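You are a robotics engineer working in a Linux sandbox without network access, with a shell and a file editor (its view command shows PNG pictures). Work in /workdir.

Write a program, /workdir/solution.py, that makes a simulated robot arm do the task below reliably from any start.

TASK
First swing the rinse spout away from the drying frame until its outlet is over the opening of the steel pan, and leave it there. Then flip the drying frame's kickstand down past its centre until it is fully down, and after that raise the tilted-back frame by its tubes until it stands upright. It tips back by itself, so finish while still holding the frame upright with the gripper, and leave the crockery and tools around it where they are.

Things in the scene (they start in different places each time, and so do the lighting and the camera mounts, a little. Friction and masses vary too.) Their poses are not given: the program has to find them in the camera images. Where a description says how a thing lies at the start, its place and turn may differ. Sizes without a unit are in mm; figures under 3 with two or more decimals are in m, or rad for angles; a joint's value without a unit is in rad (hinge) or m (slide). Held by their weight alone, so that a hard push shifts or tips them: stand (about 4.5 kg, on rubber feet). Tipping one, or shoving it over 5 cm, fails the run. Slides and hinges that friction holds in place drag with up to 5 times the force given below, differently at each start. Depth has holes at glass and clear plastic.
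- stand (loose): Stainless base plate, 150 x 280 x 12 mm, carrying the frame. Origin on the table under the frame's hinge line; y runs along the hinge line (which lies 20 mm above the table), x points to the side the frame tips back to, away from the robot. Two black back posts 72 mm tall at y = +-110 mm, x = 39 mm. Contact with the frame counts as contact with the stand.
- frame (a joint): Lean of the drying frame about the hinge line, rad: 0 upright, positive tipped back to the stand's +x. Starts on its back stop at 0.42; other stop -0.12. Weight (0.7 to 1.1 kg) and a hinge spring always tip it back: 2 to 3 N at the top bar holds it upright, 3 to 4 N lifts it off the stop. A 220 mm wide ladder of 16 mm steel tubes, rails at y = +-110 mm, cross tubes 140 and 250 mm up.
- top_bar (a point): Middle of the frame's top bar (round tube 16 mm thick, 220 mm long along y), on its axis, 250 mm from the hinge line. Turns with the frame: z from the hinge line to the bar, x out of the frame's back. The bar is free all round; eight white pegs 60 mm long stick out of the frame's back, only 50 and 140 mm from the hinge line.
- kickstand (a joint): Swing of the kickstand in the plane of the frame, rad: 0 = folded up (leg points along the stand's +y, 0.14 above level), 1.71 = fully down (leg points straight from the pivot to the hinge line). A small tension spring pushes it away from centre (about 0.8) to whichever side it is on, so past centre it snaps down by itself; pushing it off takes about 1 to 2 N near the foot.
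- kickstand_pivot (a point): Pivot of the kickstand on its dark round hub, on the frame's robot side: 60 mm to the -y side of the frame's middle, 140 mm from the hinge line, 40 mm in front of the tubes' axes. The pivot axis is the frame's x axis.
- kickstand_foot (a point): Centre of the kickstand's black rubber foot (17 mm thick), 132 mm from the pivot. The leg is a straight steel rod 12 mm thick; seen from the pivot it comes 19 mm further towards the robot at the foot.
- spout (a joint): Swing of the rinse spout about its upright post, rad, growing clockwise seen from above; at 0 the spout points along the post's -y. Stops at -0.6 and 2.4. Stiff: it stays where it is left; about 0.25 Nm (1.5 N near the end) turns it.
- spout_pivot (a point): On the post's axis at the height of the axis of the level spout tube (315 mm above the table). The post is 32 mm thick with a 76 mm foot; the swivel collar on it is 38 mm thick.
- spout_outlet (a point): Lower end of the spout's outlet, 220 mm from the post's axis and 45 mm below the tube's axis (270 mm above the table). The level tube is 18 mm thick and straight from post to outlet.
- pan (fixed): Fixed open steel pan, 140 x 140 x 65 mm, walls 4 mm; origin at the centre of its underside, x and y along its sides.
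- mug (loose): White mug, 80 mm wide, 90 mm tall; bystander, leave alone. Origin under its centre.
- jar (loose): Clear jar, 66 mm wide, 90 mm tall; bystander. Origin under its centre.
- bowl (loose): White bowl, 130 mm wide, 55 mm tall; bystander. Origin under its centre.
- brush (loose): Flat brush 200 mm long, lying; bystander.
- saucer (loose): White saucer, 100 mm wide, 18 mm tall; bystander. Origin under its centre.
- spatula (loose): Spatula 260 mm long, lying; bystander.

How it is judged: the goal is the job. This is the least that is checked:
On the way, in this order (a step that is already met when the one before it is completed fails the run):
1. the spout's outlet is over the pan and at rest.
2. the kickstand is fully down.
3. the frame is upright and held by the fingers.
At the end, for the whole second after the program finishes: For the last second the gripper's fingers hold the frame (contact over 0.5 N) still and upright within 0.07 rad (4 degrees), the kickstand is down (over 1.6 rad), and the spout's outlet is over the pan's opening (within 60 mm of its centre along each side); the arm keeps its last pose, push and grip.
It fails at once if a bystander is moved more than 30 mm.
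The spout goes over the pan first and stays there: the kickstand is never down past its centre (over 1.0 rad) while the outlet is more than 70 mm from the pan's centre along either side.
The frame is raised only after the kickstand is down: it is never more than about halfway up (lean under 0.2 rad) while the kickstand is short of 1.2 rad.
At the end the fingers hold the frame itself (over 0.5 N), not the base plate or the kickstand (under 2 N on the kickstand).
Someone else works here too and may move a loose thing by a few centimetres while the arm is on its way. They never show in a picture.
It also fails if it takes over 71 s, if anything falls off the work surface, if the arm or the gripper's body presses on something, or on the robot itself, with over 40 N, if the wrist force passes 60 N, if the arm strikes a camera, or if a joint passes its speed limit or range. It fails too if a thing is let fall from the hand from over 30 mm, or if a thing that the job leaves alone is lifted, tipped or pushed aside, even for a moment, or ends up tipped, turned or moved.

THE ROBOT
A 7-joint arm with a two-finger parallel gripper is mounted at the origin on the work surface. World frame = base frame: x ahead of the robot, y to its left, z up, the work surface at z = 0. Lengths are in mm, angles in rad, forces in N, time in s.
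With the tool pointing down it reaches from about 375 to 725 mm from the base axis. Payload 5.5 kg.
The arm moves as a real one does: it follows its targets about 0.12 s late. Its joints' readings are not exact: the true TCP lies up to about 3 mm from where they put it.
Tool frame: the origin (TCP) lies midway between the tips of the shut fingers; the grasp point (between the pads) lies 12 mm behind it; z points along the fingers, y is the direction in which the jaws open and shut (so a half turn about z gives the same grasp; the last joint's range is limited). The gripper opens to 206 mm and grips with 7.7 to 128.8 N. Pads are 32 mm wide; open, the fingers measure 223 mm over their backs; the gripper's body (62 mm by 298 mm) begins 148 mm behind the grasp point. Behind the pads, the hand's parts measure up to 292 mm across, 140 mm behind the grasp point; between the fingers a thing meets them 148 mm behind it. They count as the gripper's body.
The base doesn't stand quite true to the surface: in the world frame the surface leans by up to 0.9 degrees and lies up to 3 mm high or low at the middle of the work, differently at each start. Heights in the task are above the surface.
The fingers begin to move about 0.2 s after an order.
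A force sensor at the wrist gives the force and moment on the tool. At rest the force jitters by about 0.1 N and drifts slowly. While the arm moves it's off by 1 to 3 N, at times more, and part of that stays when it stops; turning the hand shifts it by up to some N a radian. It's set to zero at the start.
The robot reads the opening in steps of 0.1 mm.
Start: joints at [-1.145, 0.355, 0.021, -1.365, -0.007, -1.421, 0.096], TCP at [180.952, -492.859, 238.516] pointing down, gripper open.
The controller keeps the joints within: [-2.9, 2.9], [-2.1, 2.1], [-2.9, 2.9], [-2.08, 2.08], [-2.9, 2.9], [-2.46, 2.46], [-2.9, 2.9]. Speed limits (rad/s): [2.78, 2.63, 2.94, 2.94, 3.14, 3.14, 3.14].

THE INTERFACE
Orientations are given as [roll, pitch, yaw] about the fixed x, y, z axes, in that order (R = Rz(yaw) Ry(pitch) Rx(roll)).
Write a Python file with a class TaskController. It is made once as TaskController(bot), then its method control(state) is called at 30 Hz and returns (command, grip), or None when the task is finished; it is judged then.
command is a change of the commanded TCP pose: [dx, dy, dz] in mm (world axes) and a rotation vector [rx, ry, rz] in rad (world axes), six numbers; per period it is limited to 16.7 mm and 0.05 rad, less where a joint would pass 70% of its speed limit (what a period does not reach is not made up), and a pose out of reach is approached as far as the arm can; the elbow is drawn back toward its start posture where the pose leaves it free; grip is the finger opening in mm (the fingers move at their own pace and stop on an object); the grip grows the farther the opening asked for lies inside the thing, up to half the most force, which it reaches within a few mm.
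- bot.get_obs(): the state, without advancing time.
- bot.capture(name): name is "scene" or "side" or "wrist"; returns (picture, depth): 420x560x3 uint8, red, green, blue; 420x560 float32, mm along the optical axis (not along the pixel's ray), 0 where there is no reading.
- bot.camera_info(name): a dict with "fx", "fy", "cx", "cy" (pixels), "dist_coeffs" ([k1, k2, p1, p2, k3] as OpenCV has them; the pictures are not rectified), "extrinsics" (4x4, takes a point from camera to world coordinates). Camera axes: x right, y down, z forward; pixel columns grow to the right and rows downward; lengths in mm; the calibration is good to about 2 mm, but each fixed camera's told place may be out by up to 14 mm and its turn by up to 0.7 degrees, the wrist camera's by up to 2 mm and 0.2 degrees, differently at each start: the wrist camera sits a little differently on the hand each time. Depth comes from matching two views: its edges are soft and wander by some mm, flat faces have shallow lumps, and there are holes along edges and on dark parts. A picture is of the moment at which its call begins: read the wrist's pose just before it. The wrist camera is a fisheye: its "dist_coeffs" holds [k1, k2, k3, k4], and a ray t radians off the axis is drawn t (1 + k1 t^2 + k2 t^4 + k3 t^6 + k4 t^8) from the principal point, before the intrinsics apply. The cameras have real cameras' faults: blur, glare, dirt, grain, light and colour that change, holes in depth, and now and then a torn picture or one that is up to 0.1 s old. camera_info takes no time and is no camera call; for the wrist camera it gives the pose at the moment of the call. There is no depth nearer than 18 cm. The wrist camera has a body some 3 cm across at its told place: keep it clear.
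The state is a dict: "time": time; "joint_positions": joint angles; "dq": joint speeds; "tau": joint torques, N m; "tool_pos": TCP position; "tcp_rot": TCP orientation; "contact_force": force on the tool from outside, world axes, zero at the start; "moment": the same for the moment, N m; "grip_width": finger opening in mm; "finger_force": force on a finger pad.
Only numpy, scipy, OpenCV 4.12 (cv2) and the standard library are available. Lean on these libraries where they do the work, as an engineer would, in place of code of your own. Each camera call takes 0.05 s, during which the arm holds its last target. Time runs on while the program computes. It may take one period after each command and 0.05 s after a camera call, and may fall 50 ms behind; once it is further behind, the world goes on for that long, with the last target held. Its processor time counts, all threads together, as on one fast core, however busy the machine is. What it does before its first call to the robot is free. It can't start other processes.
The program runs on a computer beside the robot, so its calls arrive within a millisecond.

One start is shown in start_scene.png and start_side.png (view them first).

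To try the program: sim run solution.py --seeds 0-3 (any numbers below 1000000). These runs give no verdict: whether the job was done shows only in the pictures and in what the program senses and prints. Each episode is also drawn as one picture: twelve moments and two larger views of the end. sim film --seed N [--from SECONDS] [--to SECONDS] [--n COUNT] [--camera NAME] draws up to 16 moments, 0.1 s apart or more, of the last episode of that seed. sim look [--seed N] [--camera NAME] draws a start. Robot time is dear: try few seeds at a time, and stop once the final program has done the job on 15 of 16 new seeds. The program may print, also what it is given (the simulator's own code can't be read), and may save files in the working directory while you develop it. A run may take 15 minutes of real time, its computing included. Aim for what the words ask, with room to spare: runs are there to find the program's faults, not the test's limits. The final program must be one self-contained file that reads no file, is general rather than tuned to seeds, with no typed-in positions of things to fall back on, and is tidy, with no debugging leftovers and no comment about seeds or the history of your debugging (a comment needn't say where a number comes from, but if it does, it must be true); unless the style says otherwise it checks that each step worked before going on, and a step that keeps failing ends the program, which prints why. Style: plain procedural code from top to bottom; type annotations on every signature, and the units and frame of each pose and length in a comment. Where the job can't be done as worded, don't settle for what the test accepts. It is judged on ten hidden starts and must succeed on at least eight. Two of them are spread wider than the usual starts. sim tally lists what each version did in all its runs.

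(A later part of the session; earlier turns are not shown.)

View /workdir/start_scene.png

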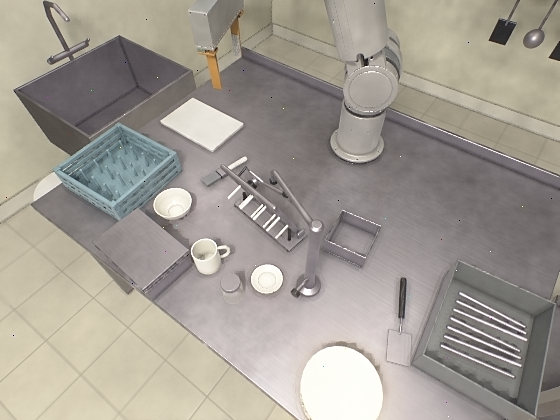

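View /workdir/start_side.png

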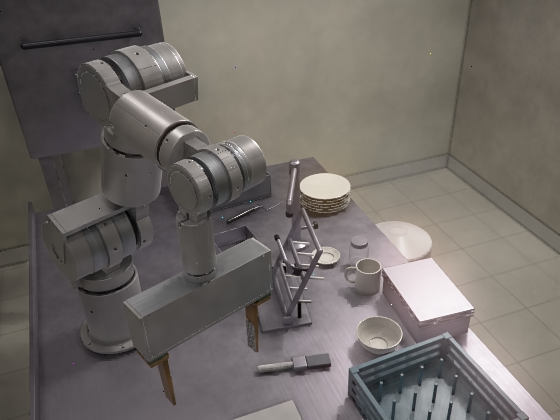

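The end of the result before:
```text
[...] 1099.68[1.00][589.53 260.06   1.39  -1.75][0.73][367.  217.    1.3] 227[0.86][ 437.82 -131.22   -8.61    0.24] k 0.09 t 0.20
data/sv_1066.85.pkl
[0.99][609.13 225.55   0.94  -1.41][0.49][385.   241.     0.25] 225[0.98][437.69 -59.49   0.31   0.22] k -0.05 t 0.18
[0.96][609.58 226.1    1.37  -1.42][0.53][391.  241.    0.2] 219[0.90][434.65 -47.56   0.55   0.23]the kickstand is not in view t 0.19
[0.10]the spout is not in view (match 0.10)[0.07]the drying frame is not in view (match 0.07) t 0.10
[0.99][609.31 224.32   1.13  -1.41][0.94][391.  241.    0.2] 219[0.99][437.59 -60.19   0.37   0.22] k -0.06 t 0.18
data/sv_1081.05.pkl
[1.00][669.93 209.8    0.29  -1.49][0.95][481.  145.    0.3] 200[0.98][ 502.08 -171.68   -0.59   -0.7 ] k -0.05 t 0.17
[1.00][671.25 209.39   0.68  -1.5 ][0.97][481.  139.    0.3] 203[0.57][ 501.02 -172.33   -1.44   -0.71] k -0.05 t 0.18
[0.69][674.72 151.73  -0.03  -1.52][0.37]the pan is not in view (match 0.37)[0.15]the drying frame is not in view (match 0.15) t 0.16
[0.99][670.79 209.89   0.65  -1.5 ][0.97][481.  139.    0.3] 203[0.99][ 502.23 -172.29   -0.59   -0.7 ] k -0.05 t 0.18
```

```bash
cd /workdir; cat > tail.py <<'E'

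# ---- debug wrapper
import pickle as _pk
np.set_printoptions(precision=2,suppress=True,linewidth=170)
_B=[None]; _LOG=[]; _V=[]
def _t(): return "%5.1f"%_B[0].get_obs()['time']
def _w(name,show):
    f=globals()[name]
    def g(*a,**k):
        r=f(*a,**k); print(_t(),name,show(r)); return r
    globals()[name]=g
_w('fit_tubes',lambda r:r); _w('find_pan',lambda r:r); _w('kickstand_swing',lambda r:round(r,3))
_s0=search
def search(*a):
    r=_s0(*a); print('[%.2f]'%r[1],end=''); return r
_l0=look
def look(rig):
    p=_l0(rig); _V.append((float(_t()),p.astype(np.float32),tool_pose(rig))); return p
_f0=follow
def follow(rig,path,speed,lim):
    n=len(_LOG); f0=rig.bot.get_obs()['contact_force']
    try: yield from _f0(rig,path,speed,lim)
    finally:
        s=rig.bot.get_obs(); F=np.array([x['contact_force']-f0 for x in _LOG[n:]]); Q=np.array([x['joint_positions'] for x in _LOG[n:]])
        print(_t(),'   mv',path(1.)[:3,3].round(),'err',difference(tool_pose(rig),path(1.))[:3].round(1),'F',F[np.linalg.norm(F,axis=1).argmax()].round(1),'q4 %.2f..%.2f q6 %.2f q7 %.2f w %.1f ff %.1f'%(Q[:,3].min(),Q[:,3].max(),Q[:,5].min(),Q[-1,6],s['grip_width'],s['finger_force']))
_TC=TaskController
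class TaskController(_TC):
    def __init__(s,bot): _B[0]=bot; s.n="%.2f"%bot.camera_info('scene')['extrinsics'][0,3]; super().__init__(bot)
    def control(s,st):
        _LOG.append(st); r=super().control(st)
        if r is None: print(s.n); _pk.dump((_LOG,_V),open(f'data/run_{s.n}.pkl','wb'))
        return r
E
cat solution.py tail.py > dbg.py; time sim run dbg.py --seeds 4
```

```text
seed 4: ran (52.48 s, 0.72 s of it while the program computed)
  peaks (forces smoothed over 0.04 s; joint_speed as a share of its limit): {'wrist_N': 41.43, 'joint_speed': 0.46}
  printed:
    [0.99]  0.4 fit_tubes [660.65 213.48  -2.62  -1.44]
    [0.93]  0.5 fit_tubes [ 501.22 -171.88   -4.2    -0.68]
      1.6    mv [ 181. -493.  390.] err [-0.6  0.1 -0.9] F [-0.4  0.7 -3. ] q4 -1.37..-0.93 q6 -1.85 q7 0.12 w 205.7 ff 0.0
      4.1    mv [413. 134. 390.] err [1.2 2.1 0.6] F [ 5.1 -0.6 -0. ] q4 -1.51..-0.94 q6 -1.85 q7 0.17 w 205.7 ff 0.0
    [0.99]  4.3 fit_tubes [670.62 208.88   0.6   -1.5 ]
    [0.99]  4.3 find_pan [481.  139.    0.    0.3]
      6.3    mv [665.  43. 388.] err [ 1.1  3.3 -0.1] F [0.8 4.2 0.4] q4 -1.33..-0.95 q6 -1.77 q7 -1.38 w 70.0 ff 0.0
      6.5 fit_tubes [669.02 209.95  -0.22  -1.5 ]
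      7.8    mv [685.  46. 300.] err [ 1.1 -1.3  1.9] F [0.3 0.1 1.7] q4 -1.12..-0.94 q6 -1.62 q7 -1.40 w 70.0 ff 0.0
      8.5    mv [685.  46. 300.] err [-2.2 -0.3 -1.4] F [1.  0.  0.3] q4 -1.11..-1.10 q6 -1.39 q7 -1.41 w 70.0 ff 0.0
      9.2    mv [685.  46. 300.] err [ 0.2  0.1 -0.1] F [ 0.2 -0.8  0.4] q4 -1.10..-1.09 q6 -1.39 q7 -1.42 w 70.0 ff 0.0
     12.9    mv [515. 152. 300.] err [ 2.1 -1.9  0.1] F [-1.5 -4.4 -1.2] q4 -1.13..-0.97 q6 -1.68 q7 0.02 w 26.0 ff 0.8
     14.4    mv [514. 151. 390.] err [ 0.3  0.6 -0.3] F [ 0.4 -0.9 -4.5] q4 -1.14..-0.84 q6 -1.89 q7 0.05 w 70.0 ff 0.0
     15.1    mv [413. 134. 390.] err [1.  1.6 0.7] F [6.1 1.9 0.5] q4 -1.19..-0.85 q6 -1.89 q7 0.12 w 70.0 ff 0.0
    [0.78] 15.3 fit_tubes [668.63 207.39   0.45  -2.79]
    spout: outlet 20 mm from the pan's centre
     16.9    mv [ 434. -143.  386.] err [-1.6 -3.  -0.3] F [-0.2  3.5  0.6] q4 -1.19..-1.08 q6 -1.80 q7 0.44 w 0.4 ff 0.0
    [0.96] 17.1 fit_tubes [ 501.38 -172.94   -1.53   -0.7 ]
     17.1 kickstand_swing -0.055
     19.6    mv [ 534. -180.  215.] err [ 0.8 -0.9  0.8] F [ 0.1 -0.5 -1.5] q4 -1.31..-1.08 q6 -1.80 q7 0.32 w 0.4 ff 0.0
    [0.94] 19.8 fit_tubes [ 502.56 -171.46   -1.02   -0.7 ]
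     22.7    mv [ 471. -170.   93.] err [ 2.7  3.6 -0.2] F [-0.6 -1.9  1.8] q4 -1.71..-1.31 q6 -1.36 q7 0.22 w 0.4 ff 0.0
     24.6    mv [ 439. -207.  390.] err [-0.7 -0.6 -0.7] F [-0.7  1.6 -1.9] q4 -1.71..-1.07 q6 -1.79 q7 0.28 w 0.4 ff 0.0
     25.4    mv [ 436. -142.  389.] err [ 0.8 -1.8  3.8] F [-1.6 -5.9 -0.2] q4 -1.14..-1.07 q6 -1.81 q7 0.52 w 0.4 ff 0.0
    [0.97] 25.5 fit_tubes [ 501.95 -171.67   -1.82   -0.7 ]
     25.6 kickstand_swing 1.714
    kickstand: at 1.71 rad
     27.8    mv [ 570. -229.  373.] err [ 0.5  2.3 -2.3] F [3.3 1.4 0.5] q4 -1.14..-0.80 q6 -1.83 q7 -1.06 w 100.0 ff 0.0
     29.0    mv [ 575. -233.  293.] err [ 0.1 -3.5  2.4] F [-1.3  0.6  1.6] q4 -1.04..-0.80 q6 -1.83 q7 -1.08 w 100.0 ff 0.0
     29.7    mv [ 575. -233.  293.] err [-1.2  0.4 -2.4] F [-0.2 -0.8 -0.3] q4 -1.04..-1.03 q6 -1.59 q7 -1.09 w 100.0 ff 0.0
     30.4    mv [ 575. -233.  293.] err [-0.5  0.2  0.9] F [0.5 0.7 0.2] q4 -1.03..-1.03 q6 -1.59 q7 -1.09 w 100.0 ff 0.0
    [0.82] 30.6 fit_tubes [ 501.6  -170.35   -1.37   -0.7 ]
     31.6    mv [ 578. -235.  233.] err [ 1.5 -0.6  1. ] F [ 0.4 -0.9  2.6] q4 -1.17..-1.03 q6 -1.59 q7 -1.10 w 100.0 ff 0.0
     32.2    mv [ 578. -235.  233.] err [-0.8  0.4 -0.7] F [0.3 0.1 0.3] q4 -1.17..-1.16 q6 -1.43 q7 -1.10 w 100.0 ff 0.0
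    [0.67] 32.5 fit_tubes [ 502.06 -170.14   -1.19   -0.7 ]
     36.1    mv [ 507. -175.  256.] err [-19.3  16.1  -0.9] F [ -8.  -10.9  37.6] q4 -1.75..-1.15 q6 -1.43 q7 -0.83 w 15.6 ff 23.1
     38.1    mv [ 578. -235.  234.] err [-2.   1.2 -1.4] F [ -0.1   2.4 -16.6] q4 -1.75..-1.16 q6 -1.41 q7 -1.12 w 15.6 ff 23.4
    raising the frame, try 1 of 3: the hand met a force of 26 N
     40.2    mv [ 568. -225.  390.] err [ 1.2  0.9 -2.4] F [-0.3  0.2  3.1] q4 -1.16..-0.70 q6 -1.88 q7 -1.10 w 100.0 ff 0.0
     40.9    mv [ 570. -228.  373.] err [ 0.5 -0.2  3.2] F [-1.   0.1  1.8] q4 -0.75..-0.70 q6 -1.88 q7 -1.10 w 100.0 ff 0.0
     42.0    mv [ 575. -232.  293.] err [-0.9  0.8 -1.7] F [-0.6  0.3 -1.9] q4 -1.01..-0.75 q6 -1.83 q7 -1.10 w 100.0 ff 0.0
     42.7    mv [ 575. -232.  293.] err [-1.3 -0.2 -1.9] F [ 0.4 -0.2  0.2] q4 -1.01..-1.01 q6 -1.59 q7 -1.11 w 100.0 ff 0.0
     43.4    mv [ 575. -232.  293.] err [ 0.4 -0.8  1.6] F [ 0.1 -0.2 -1.1] q4 -1.01..-1.01 q6 -1.59 q7 -1.11 w 100.0 ff 0.0
    [0.82] 43.6 fit_tubes [ 501.85 -170.37   -1.31   -0.7 ]
     44.5    mv [ 578. -235.  234.] err [1.9 0.1 1.6] F [-0.5 -0.3 -2. ] q4 -1.16..-1.01 q6 -1.59 q7 -1.11 w 100.0 ff 0.0
     45.2    mv [ 578. -235.  234.] err [-1.5  0.1 -0.4] F [-0.4  0.1 -0.6] q4 -1.15..-1.15 q6 -1.43 q7 -1.11 w 100.0 ff 0.0
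     46.0    mv [ 578. -235.  234.] err [-1.4  0.5 -1.9] F [ 0.2 -0.1  0.6] q4 -1.15..-1.15 q6 -1.43 q7 -1.11 w 100.0 ff 0.0
    [0.68] 46.1 fit_tubes [ 502.13 -170.1    -1.08   -0.7 ]
     50.5    mv [ 507. -175.  256.] err [ 0.6 -0.3 -2.5] F [-6.   1.7 18.1] q4 -1.94..-1.15 q6 -1.43 q7 -0.62 w 15.6 ff 23.2
     50.7 fit_tubes [ 503.36 -170.96    0.12   -0.7    -0.01]
    frame: lean -0.003 rad by the arm, -0.007 rad seen
    done: holding the frame upright
    1081.05
seed 4 drawn, picture: /workdir/pics/film_29_4.png
1 run

real	0m50.138s
user	0m0.029s
sys	0m0.004s
```

View /workdir/pics/film_29_4.png

```bash
cd /workdir; cat > tr.py <<'E'
import pickle,sys,numpy as np
np.set_printoptions(precision=2,suppress=True,linewidth=170)
L,V=pickle.load(open(f'data/run_{sys.argv[1]}.pkl','rb'))
for s in [s for s in L if float(sys.argv[2])<=s['time']<=float(sys.argv[3])][::int(sys.argv[4])]:
    print('%.2f'%s['time'],s['tool_pos'].round(1),s['contact_force'].round(1),s['moment'],'w %.1f %.1f'%(s['grip_width'],s['finger_force']),s['joint_positions'])
E
python3 tr.py 1081.05 32.4 36.3 3; echo; python3 tr.py 1081.05 47.5 51.5 3; echo;python3 tr.py 1081.05 6.5 9.3 3; sim film --seed 4 --from 19.5 --to 23.5 --n 8 --camera side
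```

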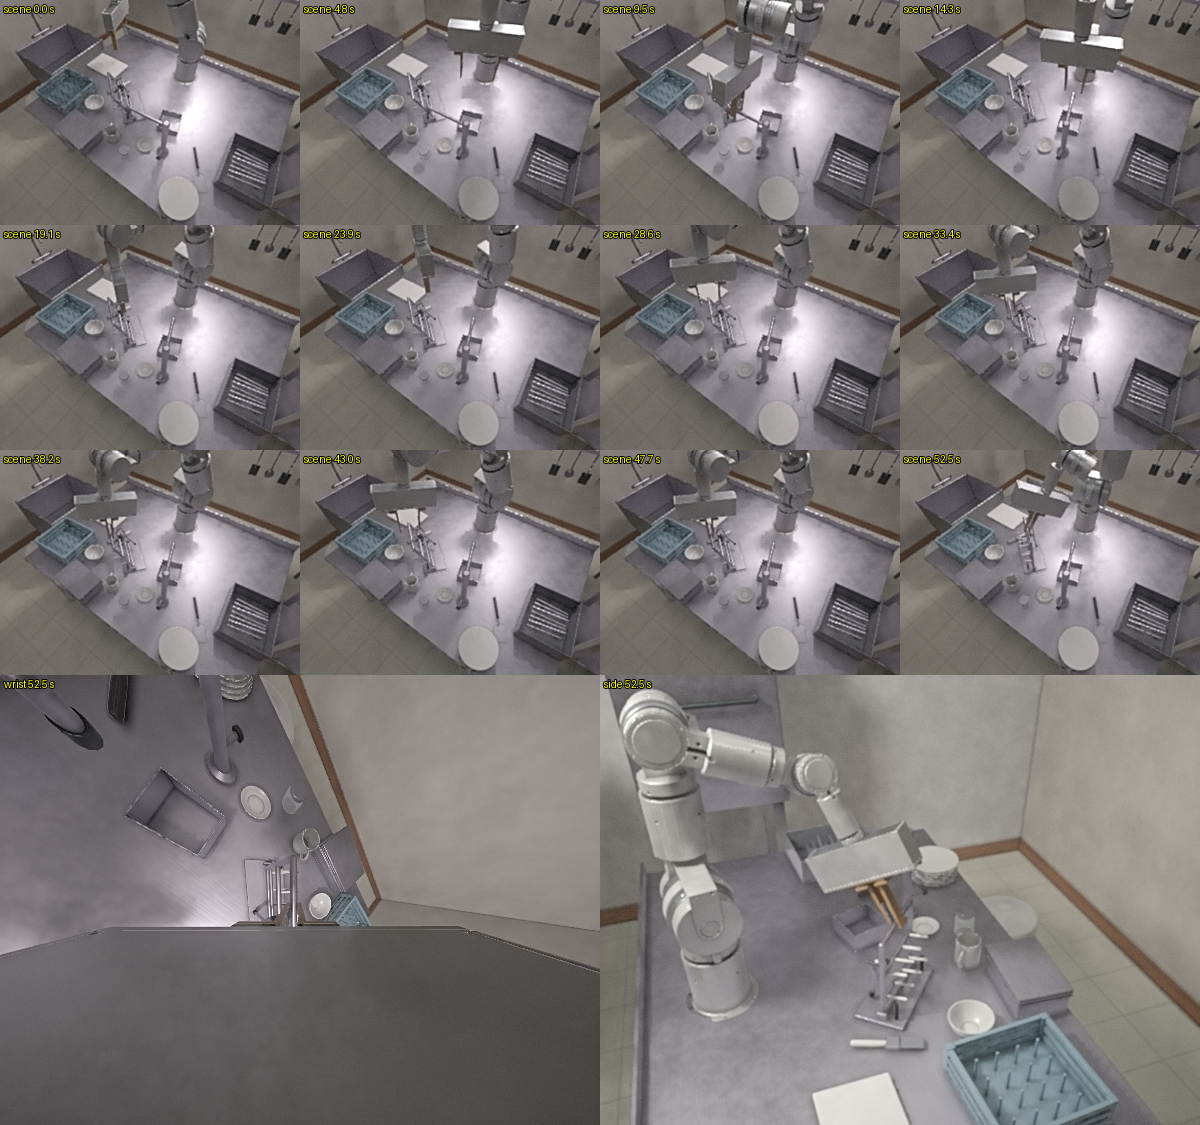

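```text
32.48 [ 580.8 -233.4  238. ] [ 3.2  0.3 -0.1] [0.11 0.03 0.05] w 100.0 0.0 [-0.35  0.49  0.12 -1.16 -0.1  -1.43 -1.1 ]
32.58 [ 580.9 -233.3  238. ] [3.5 0.4 0. ] [0.12 0.02 0.04] w 100.0 0.0 [-0.35  0.49  0.12 -1.16 -0.1  -1.43 -1.1 ]
32.68 [ 580.8 -233.4  238. ] [ 3.3  0.3 -0.2] [0.11 0.02 0.04] w 97.0 0.0 [-0.34  0.49  0.12 -1.16 -0.1  -1.43 -1.1 ]
32.78 [ 580.9 -233.5  238.1] [3.2 0.2 0.2] [0.1  0.02 0.04] w 76.3 0.0 [-0.34  0.49  0.12 -1.16 -0.1  -1.43 -1.1 ]
32.88 [ 580.9 -233.5  238. ] [3.2 0.3 0.1] [0.1  0.03 0.04] w 51.3 0.0 [-0.34  0.49  0.11 -1.16 -0.1  -1.43 -1.1 ]
32.98 [ 580.9 -233.4  237.9] [3.1 0.3 0.2] [0.12 0.02 0.03] w 34.7 0.0 [-0.34  0.49  0.11 -1.16 -0.1  -1.43 -1.1 ]
33.08 [ 580.9 -233.4  237.9] [3.2 0.3 0.2] [0.11 0.02 0.04] w 32.3 0.0 [-0.34  0.49  0.11 -1.16 -0.1  -1.43 -1.1 ]
33.18 [ 580.9 -233.4  238. ] [3.2 0.4 0.1] [0.11 0.03 0.04] w 32.0 0.0 [-0.34  0.49  0.11 -1.16 -0.1  -1.43 -1.1 ]
33.28 [ 580.9 -233.4  238. ] [3.3 0.3 0.1] [0.11 0.02 0.05] w 32.0 0.0 [-0.34  0.49  0.11 -1.16 -0.1  -1.43 -1.1 ]
33.38 [ 580.9 -233.4  238. ] [3.2 0.2 0.2] [0.11 0.02 0.04] w 32.0 0.0 [-0.34  0.49  0.11 -1.16 -0.09 -1.43 -1.11]
33.48 [ 580.9 -233.4  238. ] [3.1 0.5 0.1] [0.12 0.02 0.05] w 32.0 0.0 [-0.34  0.49  0.11 -1.16 -0.09 -1.43 -1.11]
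33.58 [ 580.9 -233.4  238. ] [3.2 0.3 0.2] [0.1  0.01 0.04] w 30.1 0.0 [-0.34  0.49  0.11 -1.16 -0.09 -1.43 -1.11]
33.68 [ 581.  -233.4  238. ] [3.3 0.4 0.2] [0.09 0.02 0.05] w 27.5 0.0 [-0.34  0.5   0.11 -1.16 -0.09 -1.43 -1.11]
33.78 [ 581.  -233.4  238. ] [3.3 0.3 0.3] [0.12 0.02 0.05] w 24.8 0.0 [-0.34  0.5   0.11 -1.16 -0.09 -1.43 -1.11]
33.88 [ 581.  -233.4  238. ] [3.4 0.3 0.1] [0.11 0.03 0.05] w 22.2 0.0 [-0.34  0.5   0.11 -1.16 -0.09 -1.43 -1.11]
33.98 [ 581.2 -233.7  238.3] [ 7.3 -2.   3.5] [-0.59 -1.17  0.09] w 19.6 2.4 [-0.34  0.5   0.1  -1.16 -0.09 -1.43 -1.11]
34.08 [ 581.6 -234.   238.7] [ 8.9 -2.5  6.3] [-0.82 -1.68  0.1 ] w 16.9 3.3 [-0.34  0.5   0.1  -1.16 -0.09 -1.43 -1.11]
34.18 [ 581.8 -234.1  238.9] [ 7.5 -2.8  3.6] [-0.9  -1.22  0.08] w 15.6 22.1 [-0.34  0.5   0.1  -1.15 -0.09 -1.43 -1.11]
34.28 [ 581.8 -234.1  238.9] [ 8.4 -2.4  4.8] [-0.83 -1.48  0.11] w 15.6 23.4 [-0.34  0.5   0.1  -1.15 -0.09 -1.43 -1.11]
34.38 [ 581.7 -234.1  238.9] [ 8.8 -2.6  5.2] [-0.86 -1.62  0.1 ] w 15.6 23.4 [-0.34  0.5   0.1  -1.15 -0.09 -1.43 -1.11]
34.48 [ 581.9 -234.1  238.9] [ 3.6 -2.7 -3.2] [-0.7   0.03  0.03] w 15.6 23.2 [-0.34  0.5   0.1  -1.15 -0.09 -1.43 -1.11]
34.58 [ 582.9 -234.8  238.3] [  5.8 -10.3  15.5] [-3.03 -0.6  -0.06] w 15.6 23.5 [-0.33  0.49  0.1  -1.16 -0.09 -1.42 -1.11]
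34.68 [ 582.7 -234.7  238.4] [ 8.8 -9.3 15.5] [-2.74 -1.44 -0.01] w 15.6 23.6 [-0.33  0.49  0.09 -1.17 -0.09 -1.41 -1.11]
34.78 [ 580.8 -233.   239.6] [  7.5 -10.6  16.8] [-3.41 -1.24 -0.09] w 15.6 23.6 [-0.32  0.47  0.08 -1.2  -0.09 -1.39 -1.1 ]
34.88 [ 578.2 -230.7  241.2] [  5.8 -14.7  19.5] [-4.43 -0.81 -0.2 ] w 15.6 23.6 [-0.3   0.45  0.07 -1.23 -0.09 -1.36 -1.1 ]
34.98 [ 575.1 -228.   243. ] [  6.  -13.8  19. ] [-4.13 -0.88 -0.19] w 15.6 23.6 [-0.29  0.43  0.06 -1.27 -0.09 -1.33 -1.09]
35.08 [ 571.6 -225.1  245. ] [  5.2 -13.5  19.8] [-4.2  -0.86 -0.25] w 15.6 23.6 [-0.27  0.4   0.04 -1.31 -0.1  -1.3  -1.08]
35.18 [ 567.7 -221.7  247. ] [  4.7 -13.2  20.5] [-4.19 -0.85 -0.31] w 15.6 23.6 [-0.25  0.37  0.03 -1.35 -0.1  -1.26 -1.07]
35.28 [ 563.4 -218.1  249.1] [  4.7 -13.   20.9] [-4.2  -0.84 -0.37] w 15.6 23.6 [-0.22  0.34  0.01 -1.4  -0.11 -1.22 -1.05]
35.38 [ 558.8 -214.1  251.2] [  3.6 -12.8  21.6] [-4.23 -0.82 -0.44] w 15.6 23.6 [-0.19  0.31 -0.   -1.46 -0.13 -1.18 -1.03]
35.48 [ 554.  -210.   253.1] [  3.  -12.3  22.7] [-4.25 -0.82 -0.54] w 15.6 23.6 [-0.16  0.27 -0.02 -1.51 -0.14 -1.14 -1.  ]
35.58 [ 549.  -205.8  255. ] [  3.1 -11.9  23.6] [-4.35 -0.82 -0.63] w 15.6 23.6 [-0.13  0.24 -0.03 -1.56 -0.16 -1.1  -0.97]
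35.68 [ 544.1 -201.6  256.6] [  3.  -11.7  24.2] [-4.44 -0.83 -0.72] w 15.6 23.6 [-0.1   0.21 -0.05 -1.61 -0.18 -1.07 -0.94]
35.78 [ 539.1 -197.4  258. ] [  1.8 -11.9  26. ] [-4.58 -0.84 -0.85] w 15.6 23.6 [-0.06  0.18 -0.06 -1.66 -0.21 -1.03 -0.9 ]
35.88 [ 534.4 -193.3  259.2] [  0.9 -12.6  27.9] [-4.78 -0.91 -0.98] w 15.6 23.6 [-0.03  0.15 -0.07 -1.71 -0.24 -0.99 -0.86]
35.98 [ 530.1 -189.6  260. ] [ -0.3 -13.7  41.1] [-6.21 -2.06 -1.41] w 15.6 23.7 [-0.    0.13 -0.08 -1.75 -0.26 -0.97 -0.84]
36.08 [ 528.9 -188.7  260.3] [  1.  -10.6  26. ] [-4.4  -1.06 -1.07] w 15.6 23.3 [ 0.01  0.12 -0.08 -1.75 -0.26 -0.97 -0.83]
36.18 [ 529.  -189.   260.4] [ 4.2 -5.1 14.4] [-2.12 -0.9  -0.38] w 15.6 23.2 [ 0.01  0.12 -0.09 -1.75 -0.26 -0.97 -0.83]
36.28 [ 529.1 -189.1  260.4] [ 6.6 -1.7 15. ] [-1.28 -1.57  0.07] w 15.6 23.2 [ 0.01  0.12 -0.09 -1.75 -0.26 -0.97 -0.83]

47.50 [ 580.8 -233.1  238.6] [3.3 0.3 0. ] [0.11 0.04 0.04] w 23.1 0.0 [-0.33  0.5   0.09 -1.15 -0.08 -1.43 -1.11]
47.60 [ 580.9 -233.3  238.7] [ 9.9 -3.8 10.7] [-1.3  -2.12  0.09] w 20.4 4.3 [-0.33  0.5   0.09 -1.15 -0.08 -1.43 -1.11]
47.70 [ 580.8 -233.4  238.6] [ 8.3 -3.3  6.7] [-1.16 -1.66  0.07] w 17.8 3.7 [-0.33  0.5   0.09 -1.15 -0.08 -1.43 -1.11]
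47.80 [ 580.8 -233.5  238.7] [10.  -4.3  9.7] [-1.42 -2.05  0.08] w 15.6 17.2 [-0.33  0.5   0.09 -1.15 -0.08 -1.43 -1.11]
47.90 [ 580.8 -233.5  238.7] [ 9.9 -4.3  9.7] [-1.36 -2.07  0.1 ] w 15.6 23.4 [-0.33  0.5   0.09 -1.15 -0.08 -1.43 -1.11]
48.00 [ 580.8 -233.5  238.7] [10.1 -3.9  9.6] [-1.32 -2.11  0.1 ] w 15.6 23.5 [-0.33  0.5   0.09 -1.15 -0.08 -1.43 -1.11]
48.10 [ 580.7 -233.5  238.7] [ 9.8 -3.2  7.2] [-1.05 -1.98  0.1 ] w 15.6 23.4 [-0.33  0.5   0.09 -1.15 -0.08 -1.43 -1.11]
48.20 [ 579.9 -232.9  239.2] [10.6 -2.6  7.5] [-0.85 -2.29  0.08] w 15.6 23.4 [-0.32  0.5   0.08 -1.16 -0.08 -1.43 -1.11]
48.30 [ 579.  -232.   239.8] [11.2 -3.9  9.4] [-1.23 -2.36  0.04] w 15.6 23.5 [-0.32  0.49  0.08 -1.17 -0.08 -1.42 -1.11]
48.40 [ 577.4 -230.6  240.8] [11.2 -5.2 11.7] [-1.68 -2.33  0.04] w 15.6 23.5 [-0.31  0.47  0.07 -1.19 -0.08 -1.4  -1.11]
48.50 [ 574.9 -228.4  242.2] [ 9.8 -8.7 14.2] [-2.73 -1.89 -0.02] w 15.6 23.5 [-0.3   0.45  0.06 -1.22 -0.08 -1.38 -1.1 ]
48.60 [ 572.  -225.8  243.8] [ 9.  -7.4 13.9] [-2.55 -1.92  0.02] w 15.6 23.5 [-0.28  0.43  0.05 -1.26 -0.09 -1.35 -1.1 ]
48.70 [ 568.6 -223.   245.6] [ 8.9 -7.7 14.6] [-2.56 -1.97  0.02] w 15.6 23.5 [-0.27  0.4   0.04 -1.3  -0.09 -1.32 -1.09]
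48.80 [ 564.8 -219.7  247.5] [ 9.  -6.7 15.4] [-2.53 -1.95  0.02] w 15.6 23.5 [-0.24  0.38  0.02 -1.34 -0.1  -1.28 -1.07]
48.90 [ 560.5 -216.1  249.5] [ 8.8 -6.5 16.2] [-2.42 -1.98  0.01] w 15.6 23.5 [-0.22  0.34  0.01 -1.39 -0.1  -1.24 -1.06]
49.00 [ 556.  -212.3  251.5] [ 9.3 -6.5 16.5] [-2.35 -2.    0.03] w 15.6 23.4 [-0.19  0.31 -0.01 -1.44 -0.12 -1.2  -1.04]
49.10 [ 551.2 -208.2  253.3] [ 8.6 -5.1 16.9] [-2.28 -2.02  0.03] w 15.6 23.4 [-0.16  0.28 -0.03 -1.5  -0.13 -1.16 -1.01]
49.20 [ 546.3 -204.   255. ] [ 8.3 -5.2 18.4] [-2.23 -2.05  0.04] w 15.6 23.4 [-0.13  0.25 -0.04 -1.55 -0.15 -1.12 -0.99]
49.30 [ 541.3 -199.8  256.6] [ 7.9 -4.7 19.1] [-2.18 -2.09  0.06] w 15.6 23.4 [-0.09  0.21 -0.05 -1.6  -0.17 -1.08 -0.95]
49.40 [ 536.4 -195.6  257.9] [ 7.6 -4.2 20.7] [-2.18 -2.11  0.05] w 15.6 23.4 [-0.06  0.18 -0.07 -1.65 -0.2  -1.04 -0.92]
49.50 [ 531.7 -191.6  259. ] [ 7.6 -3.8 20.8] [-2.17 -2.17  0.05] w 15.6 23.4 [-0.02  0.15 -0.08 -1.7  -0.23 -1.01 -0.87]
49.60 [ 527.2 -187.8  259.9] [ 7.  -3.5 22. ] [-2.21 -2.22  0.04] w 15.6 23.4 [ 0.01  0.12 -0.09 -1.75 -0.26 -0.98 -0.83]
49.70 [ 523.  -184.2  260.6] [ 6.5 -3.4 23.4] [-2.29 -2.28  0.  ] w 15.6 23.3 [ 0.04  0.1  -0.09 -1.79 -0.29 -0.95 -0.79]
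49.80 [ 519.3 -181.1  261.2] [ 5.9 -2.5 24.7] [-2.35 -2.33 -0.02] w 15.6 23.3 [ 0.07  0.08 -0.1  -1.83 -0.33 -0.92 -0.75]
49.90 [ 516.1 -178.3  261.5] [ 4.8 -2.4 25.6] [-2.41 -2.38 -0.05] w 15.6 23.3 [ 0.09  0.06 -0.1  -1.87 -0.36 -0.91 -0.71]
50.00 [ 513.5 -176.1  261.8] [ 4.7 -2.5 26.6] [-2.46 -2.41 -0.09] w 15.6 23.3 [ 0.11  0.04 -0.11 -1.9  -0.38 -0.89 -0.67]
50.10 [ 511.5 -174.4  261.9] [ 4.2 -2.6 27.3] [-2.49 -2.43 -0.1 ] w 15.6 23.3 [ 0.13  0.03 -0.11 -1.92 -0.4  -0.88 -0.65]
50.20 [ 510.1 -173.2  262. ] [ 4.  -2.4 27.8] [-2.52 -2.45 -0.14] w 15.6 23.3 [ 0.14  0.02 -0.11 -1.93 -0.41 -0.87 -0.63]
50.30 [ 509.5 -172.6  262.1] [ 3.9 -2.2 27.5] [-2.53 -2.42 -0.15] w 15.6 23.3 [ 0.14  0.02 -0.11 -1.94 -0.42 -0.87 -0.62]
50.40 [ 509.3 -172.6  262.1] [ 5.3 -0.9 22.4] [-1.78 -2.24  0.09] w 15.6 23.2 [ 0.15  0.02 -0.11 -1.94 -0.42 -0.87 -0.62]
50.50 [ 509.3 -172.6  262.1] [ 6.7  0.5 18. ] [-1.05 -2.13  0.37] w 15.6 23.2 [ 0.15  0.02 -0.12 -1.94 -0.42 -0.87 -0.62]
50.75 [ 509.  -172.4  262.2] [ 7.1  1.  15.1] [-0.68 -1.95  0.44] w 15.6 23.1 [ 0.15  0.02 -0.12 -1.94 -0.42 -0.87 -0.62]
50.85 [ 509.  -172.4  262.2] [ 8.6  2.4 14.1] [-0.24 -2.17  0.69] w 15.6 23.1 [ 0.15  0.02 -0.12 -1.94 -0.42 -0.87 -0.62]
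50.95 [ 508.8 -172.3  262.2] [ 8.7  2.6 12. ] [-0.06 -2.03  0.7 ] w 15.6 23.1 [ 0.16  0.02 -0.12 -1.94 -0.42 -0.87 -0.62]
51.05 [ 508.7 -172.2  262.2] [9.7 3.6 9.3] [ 0.48 -1.98  0.87] w 15.6 23.1 [ 0.16  0.02 -0.13 -1.94 -0.42 -0.87 -0.62]
51.15 [ 508.6 -172.1  262.2] [10.2  4.1  7.8] [ 0.71 -1.95  0.96] w 15.6 23.0 [ 0.16  0.02 -0.13 -1.94 -0.42 -0.87 -0.62]

6.52 [668.1  45.  389.9] [3.6 2.1 0.7] [0.03 0.4  0.06] w 70.0 0.0 [-0.08  0.39  0.43 -0.94 -0.22 -1.62 -1.38]
6.62 [668.6  46.2 389.5] [3.  2.1 0.8] [0.   0.44 0.07] w 70.0 0.0 [-0.08  0.39  0.43 -0.94 -0.22 -1.62 -1.38]
6.72 [671.4  46.7 388.4] [3.6 2.  1.5] [0.01 0.39 0.05] w 70.0 0.0 [-0.07  0.39  0.42 -0.94 -0.21 -1.61 -1.38]
6.82 [673.8  46.3 382.1] [3.8 2.3 1.4] [-0.03  0.36  0.06] w 70.0 0.0 [-0.07  0.39  0.4  -0.96 -0.21 -1.59 -1.38]
6.92 [674.4  46.4 369.3] [3.5 2.3 1.4] [-0.01  0.42  0.06] w 70.0 0.0 [-0.06  0.39  0.38 -0.99 -0.2  -1.56 -1.39]
7.02 [675.8  47.  354.7] [3.8 2.2 0.6] [0.01 0.42 0.08] w 70.0 0.0 [-0.05  0.4   0.37 -1.02 -0.19 -1.52 -1.39]
7.12 [678.5  47.5 340.6] [ 3.8  1.8 -0.3] [-0.    0.4   0.06] w 70.0 0.0 [-0.05  0.4   0.35 -1.05 -0.18 -1.49 -1.39]
7.22 [681.3  47.8 327.1] [3.6 1.5 0.1] [0.   0.4  0.05] w 70.0 0.0 [-0.04  0.41  0.33 -1.07 -0.18 -1.46 -1.39]
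7.32 [683.5  48.2 314.9] [4.2 1.7 0.5] [0.   0.39 0.06] w 70.0 0.0 [-0.03  0.42  0.32 -1.09 -0.17 -1.43 -1.39]
7.42 [685.5  48.6 305.9] [ 3.5  2.1 -0.7] [-0.    0.41  0.05] w 70.0 0.0 [-0.03  0.42  0.31 -1.11 -0.17 -1.41 -1.39]
7.52 [686.9  49.  300.9] [ 3.   1.8 -0.6] [0.01 0.4  0.06] w 70.0 0.0 [-0.02  0.43  0.3  -1.12 -0.17 -1.39 -1.4 ]
7.62 [687.3  49.1 299.6] [3.6 1.9 0.2] [-0.01  0.38  0.07] w 70.0 0.0 [-0.02  0.43  0.29 -1.12 -0.16 -1.39 -1.4 ]
7.72 [686.6  49.  299.2] [3.2 1.9 0.1] [-0.02  0.41  0.05] w 70.0 0.0 [-0.01  0.43  0.28 -1.12 -0.16 -1.39 -1.4 ]
7.82 [686.5  49.  299.3] [3.8 1.9 0.1] [-0.01  0.42  0.05] w 70.0 0.0 [-0.01  0.43  0.28 -1.11 -0.16 -1.39 -1.4 ]
7.92 [687.3  49.  300.1] [3.7 2.4 0.2] [0.01 0.39 0.06] w 70.0 0.0 [-0.    0.43  0.27 -1.11 -0.16 -1.39 -1.4 ]
8.02 [688.2  48.8 300.8] [3.5 2.3 0.5] [0.   0.4  0.06] w 70.0 0.0 [-0.    0.43  0.27 -1.11 -0.15 -1.39 -1.41]
8.12 [688.9  48.4 301.6] [3.6 2.  0.1] [0.01 0.4  0.07] w 70.0 0.0 [ 0.    0.44  0.26 -1.1  -0.15 -1.39 -1.41]
8.22 [689.4  48.  302.2] [3.6 2.4 0.3] [-0.    0.4   0.05] w 70.0 0.0 [ 0.01  0.44  0.25 -1.1  -0.15 -1.39 -1.41]
8.32 [689.7  47.9 302.5] [3.8 2.6 0.1] [0.01 0.4  0.06] w 70.0 0.0 [ 0.01  0.44  0.25 -1.1  -0.15 -1.39 -1.41]
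8.42 [689.7  48.  302.5] [3.6 2.4 0.3] [0.02 0.4  0.06] w 70.0 0.0 [ 0.01  0.44  0.24 -1.1  -0.15 -1.39 -1.41]
8.52 [689.7  48.  302.4] [3.5 2.5 0.2] [0.01 0.4  0.06] w 70.0 0.0 [ 0.02  0.44  0.24 -1.1  -0.14 -1.39 -1.41]
8.62 [689.7  48.  302.4] [3.8 2.3 0.4] [0.   0.4  0.06] w 70.0 0.0 [ 0.02  0.44  0.23 -1.09 -0.14 -1.39 -1.42]
8.72 [689.5  48.  302.3] [3.6 2.4 0.2] [0.01 0.41 0.06] w 70.0 0.0 [ 0.02  0.44  0.23 -1.09 -0.14 -1.39 -1.42]
8.82 [689.   47.9 301.8] [3.6 2.  0.2] [-0.01  0.4   0.04] w 70.0 0.0 [ 0.03  0.44  0.22 -1.09 -0.14 -1.39 -1.42]
8.92 [688.1  47.8 301.2] [3.5 2.1 0.3] [-0.01  0.41  0.06] w 70.0 0.0 [ 0.03  0.44  0.22 -1.09 -0.14 -1.39 -1.42]
9.02 [687.3  47.7 300.9] [3.5 1.8 0.3] [-0.02  0.4   0.06] w 70.0 0.0 [ 0.03  0.44  0.22 -1.09 -0.13 -1.39 -1.42]
9.12 [687.3  47.6 301. ] [3.6 1.6 0.7] [-0.02  0.4   0.05] w 70.0 0.0 [ 0.03  0.44  0.21 -1.09 -0.13 -1.39 -1.42]
9.22 [687.2  47.6 301.1] [3.7 2.  0.7] [-0.    0.4   0.06] w 70.0 0.0 [ 0.04  0.45  0.21 -1.09 -0.13 -1.39 -1.42]
picture: /workdir/pics/part_0_4.png
```

View /workdir/pics/part_0_4.png

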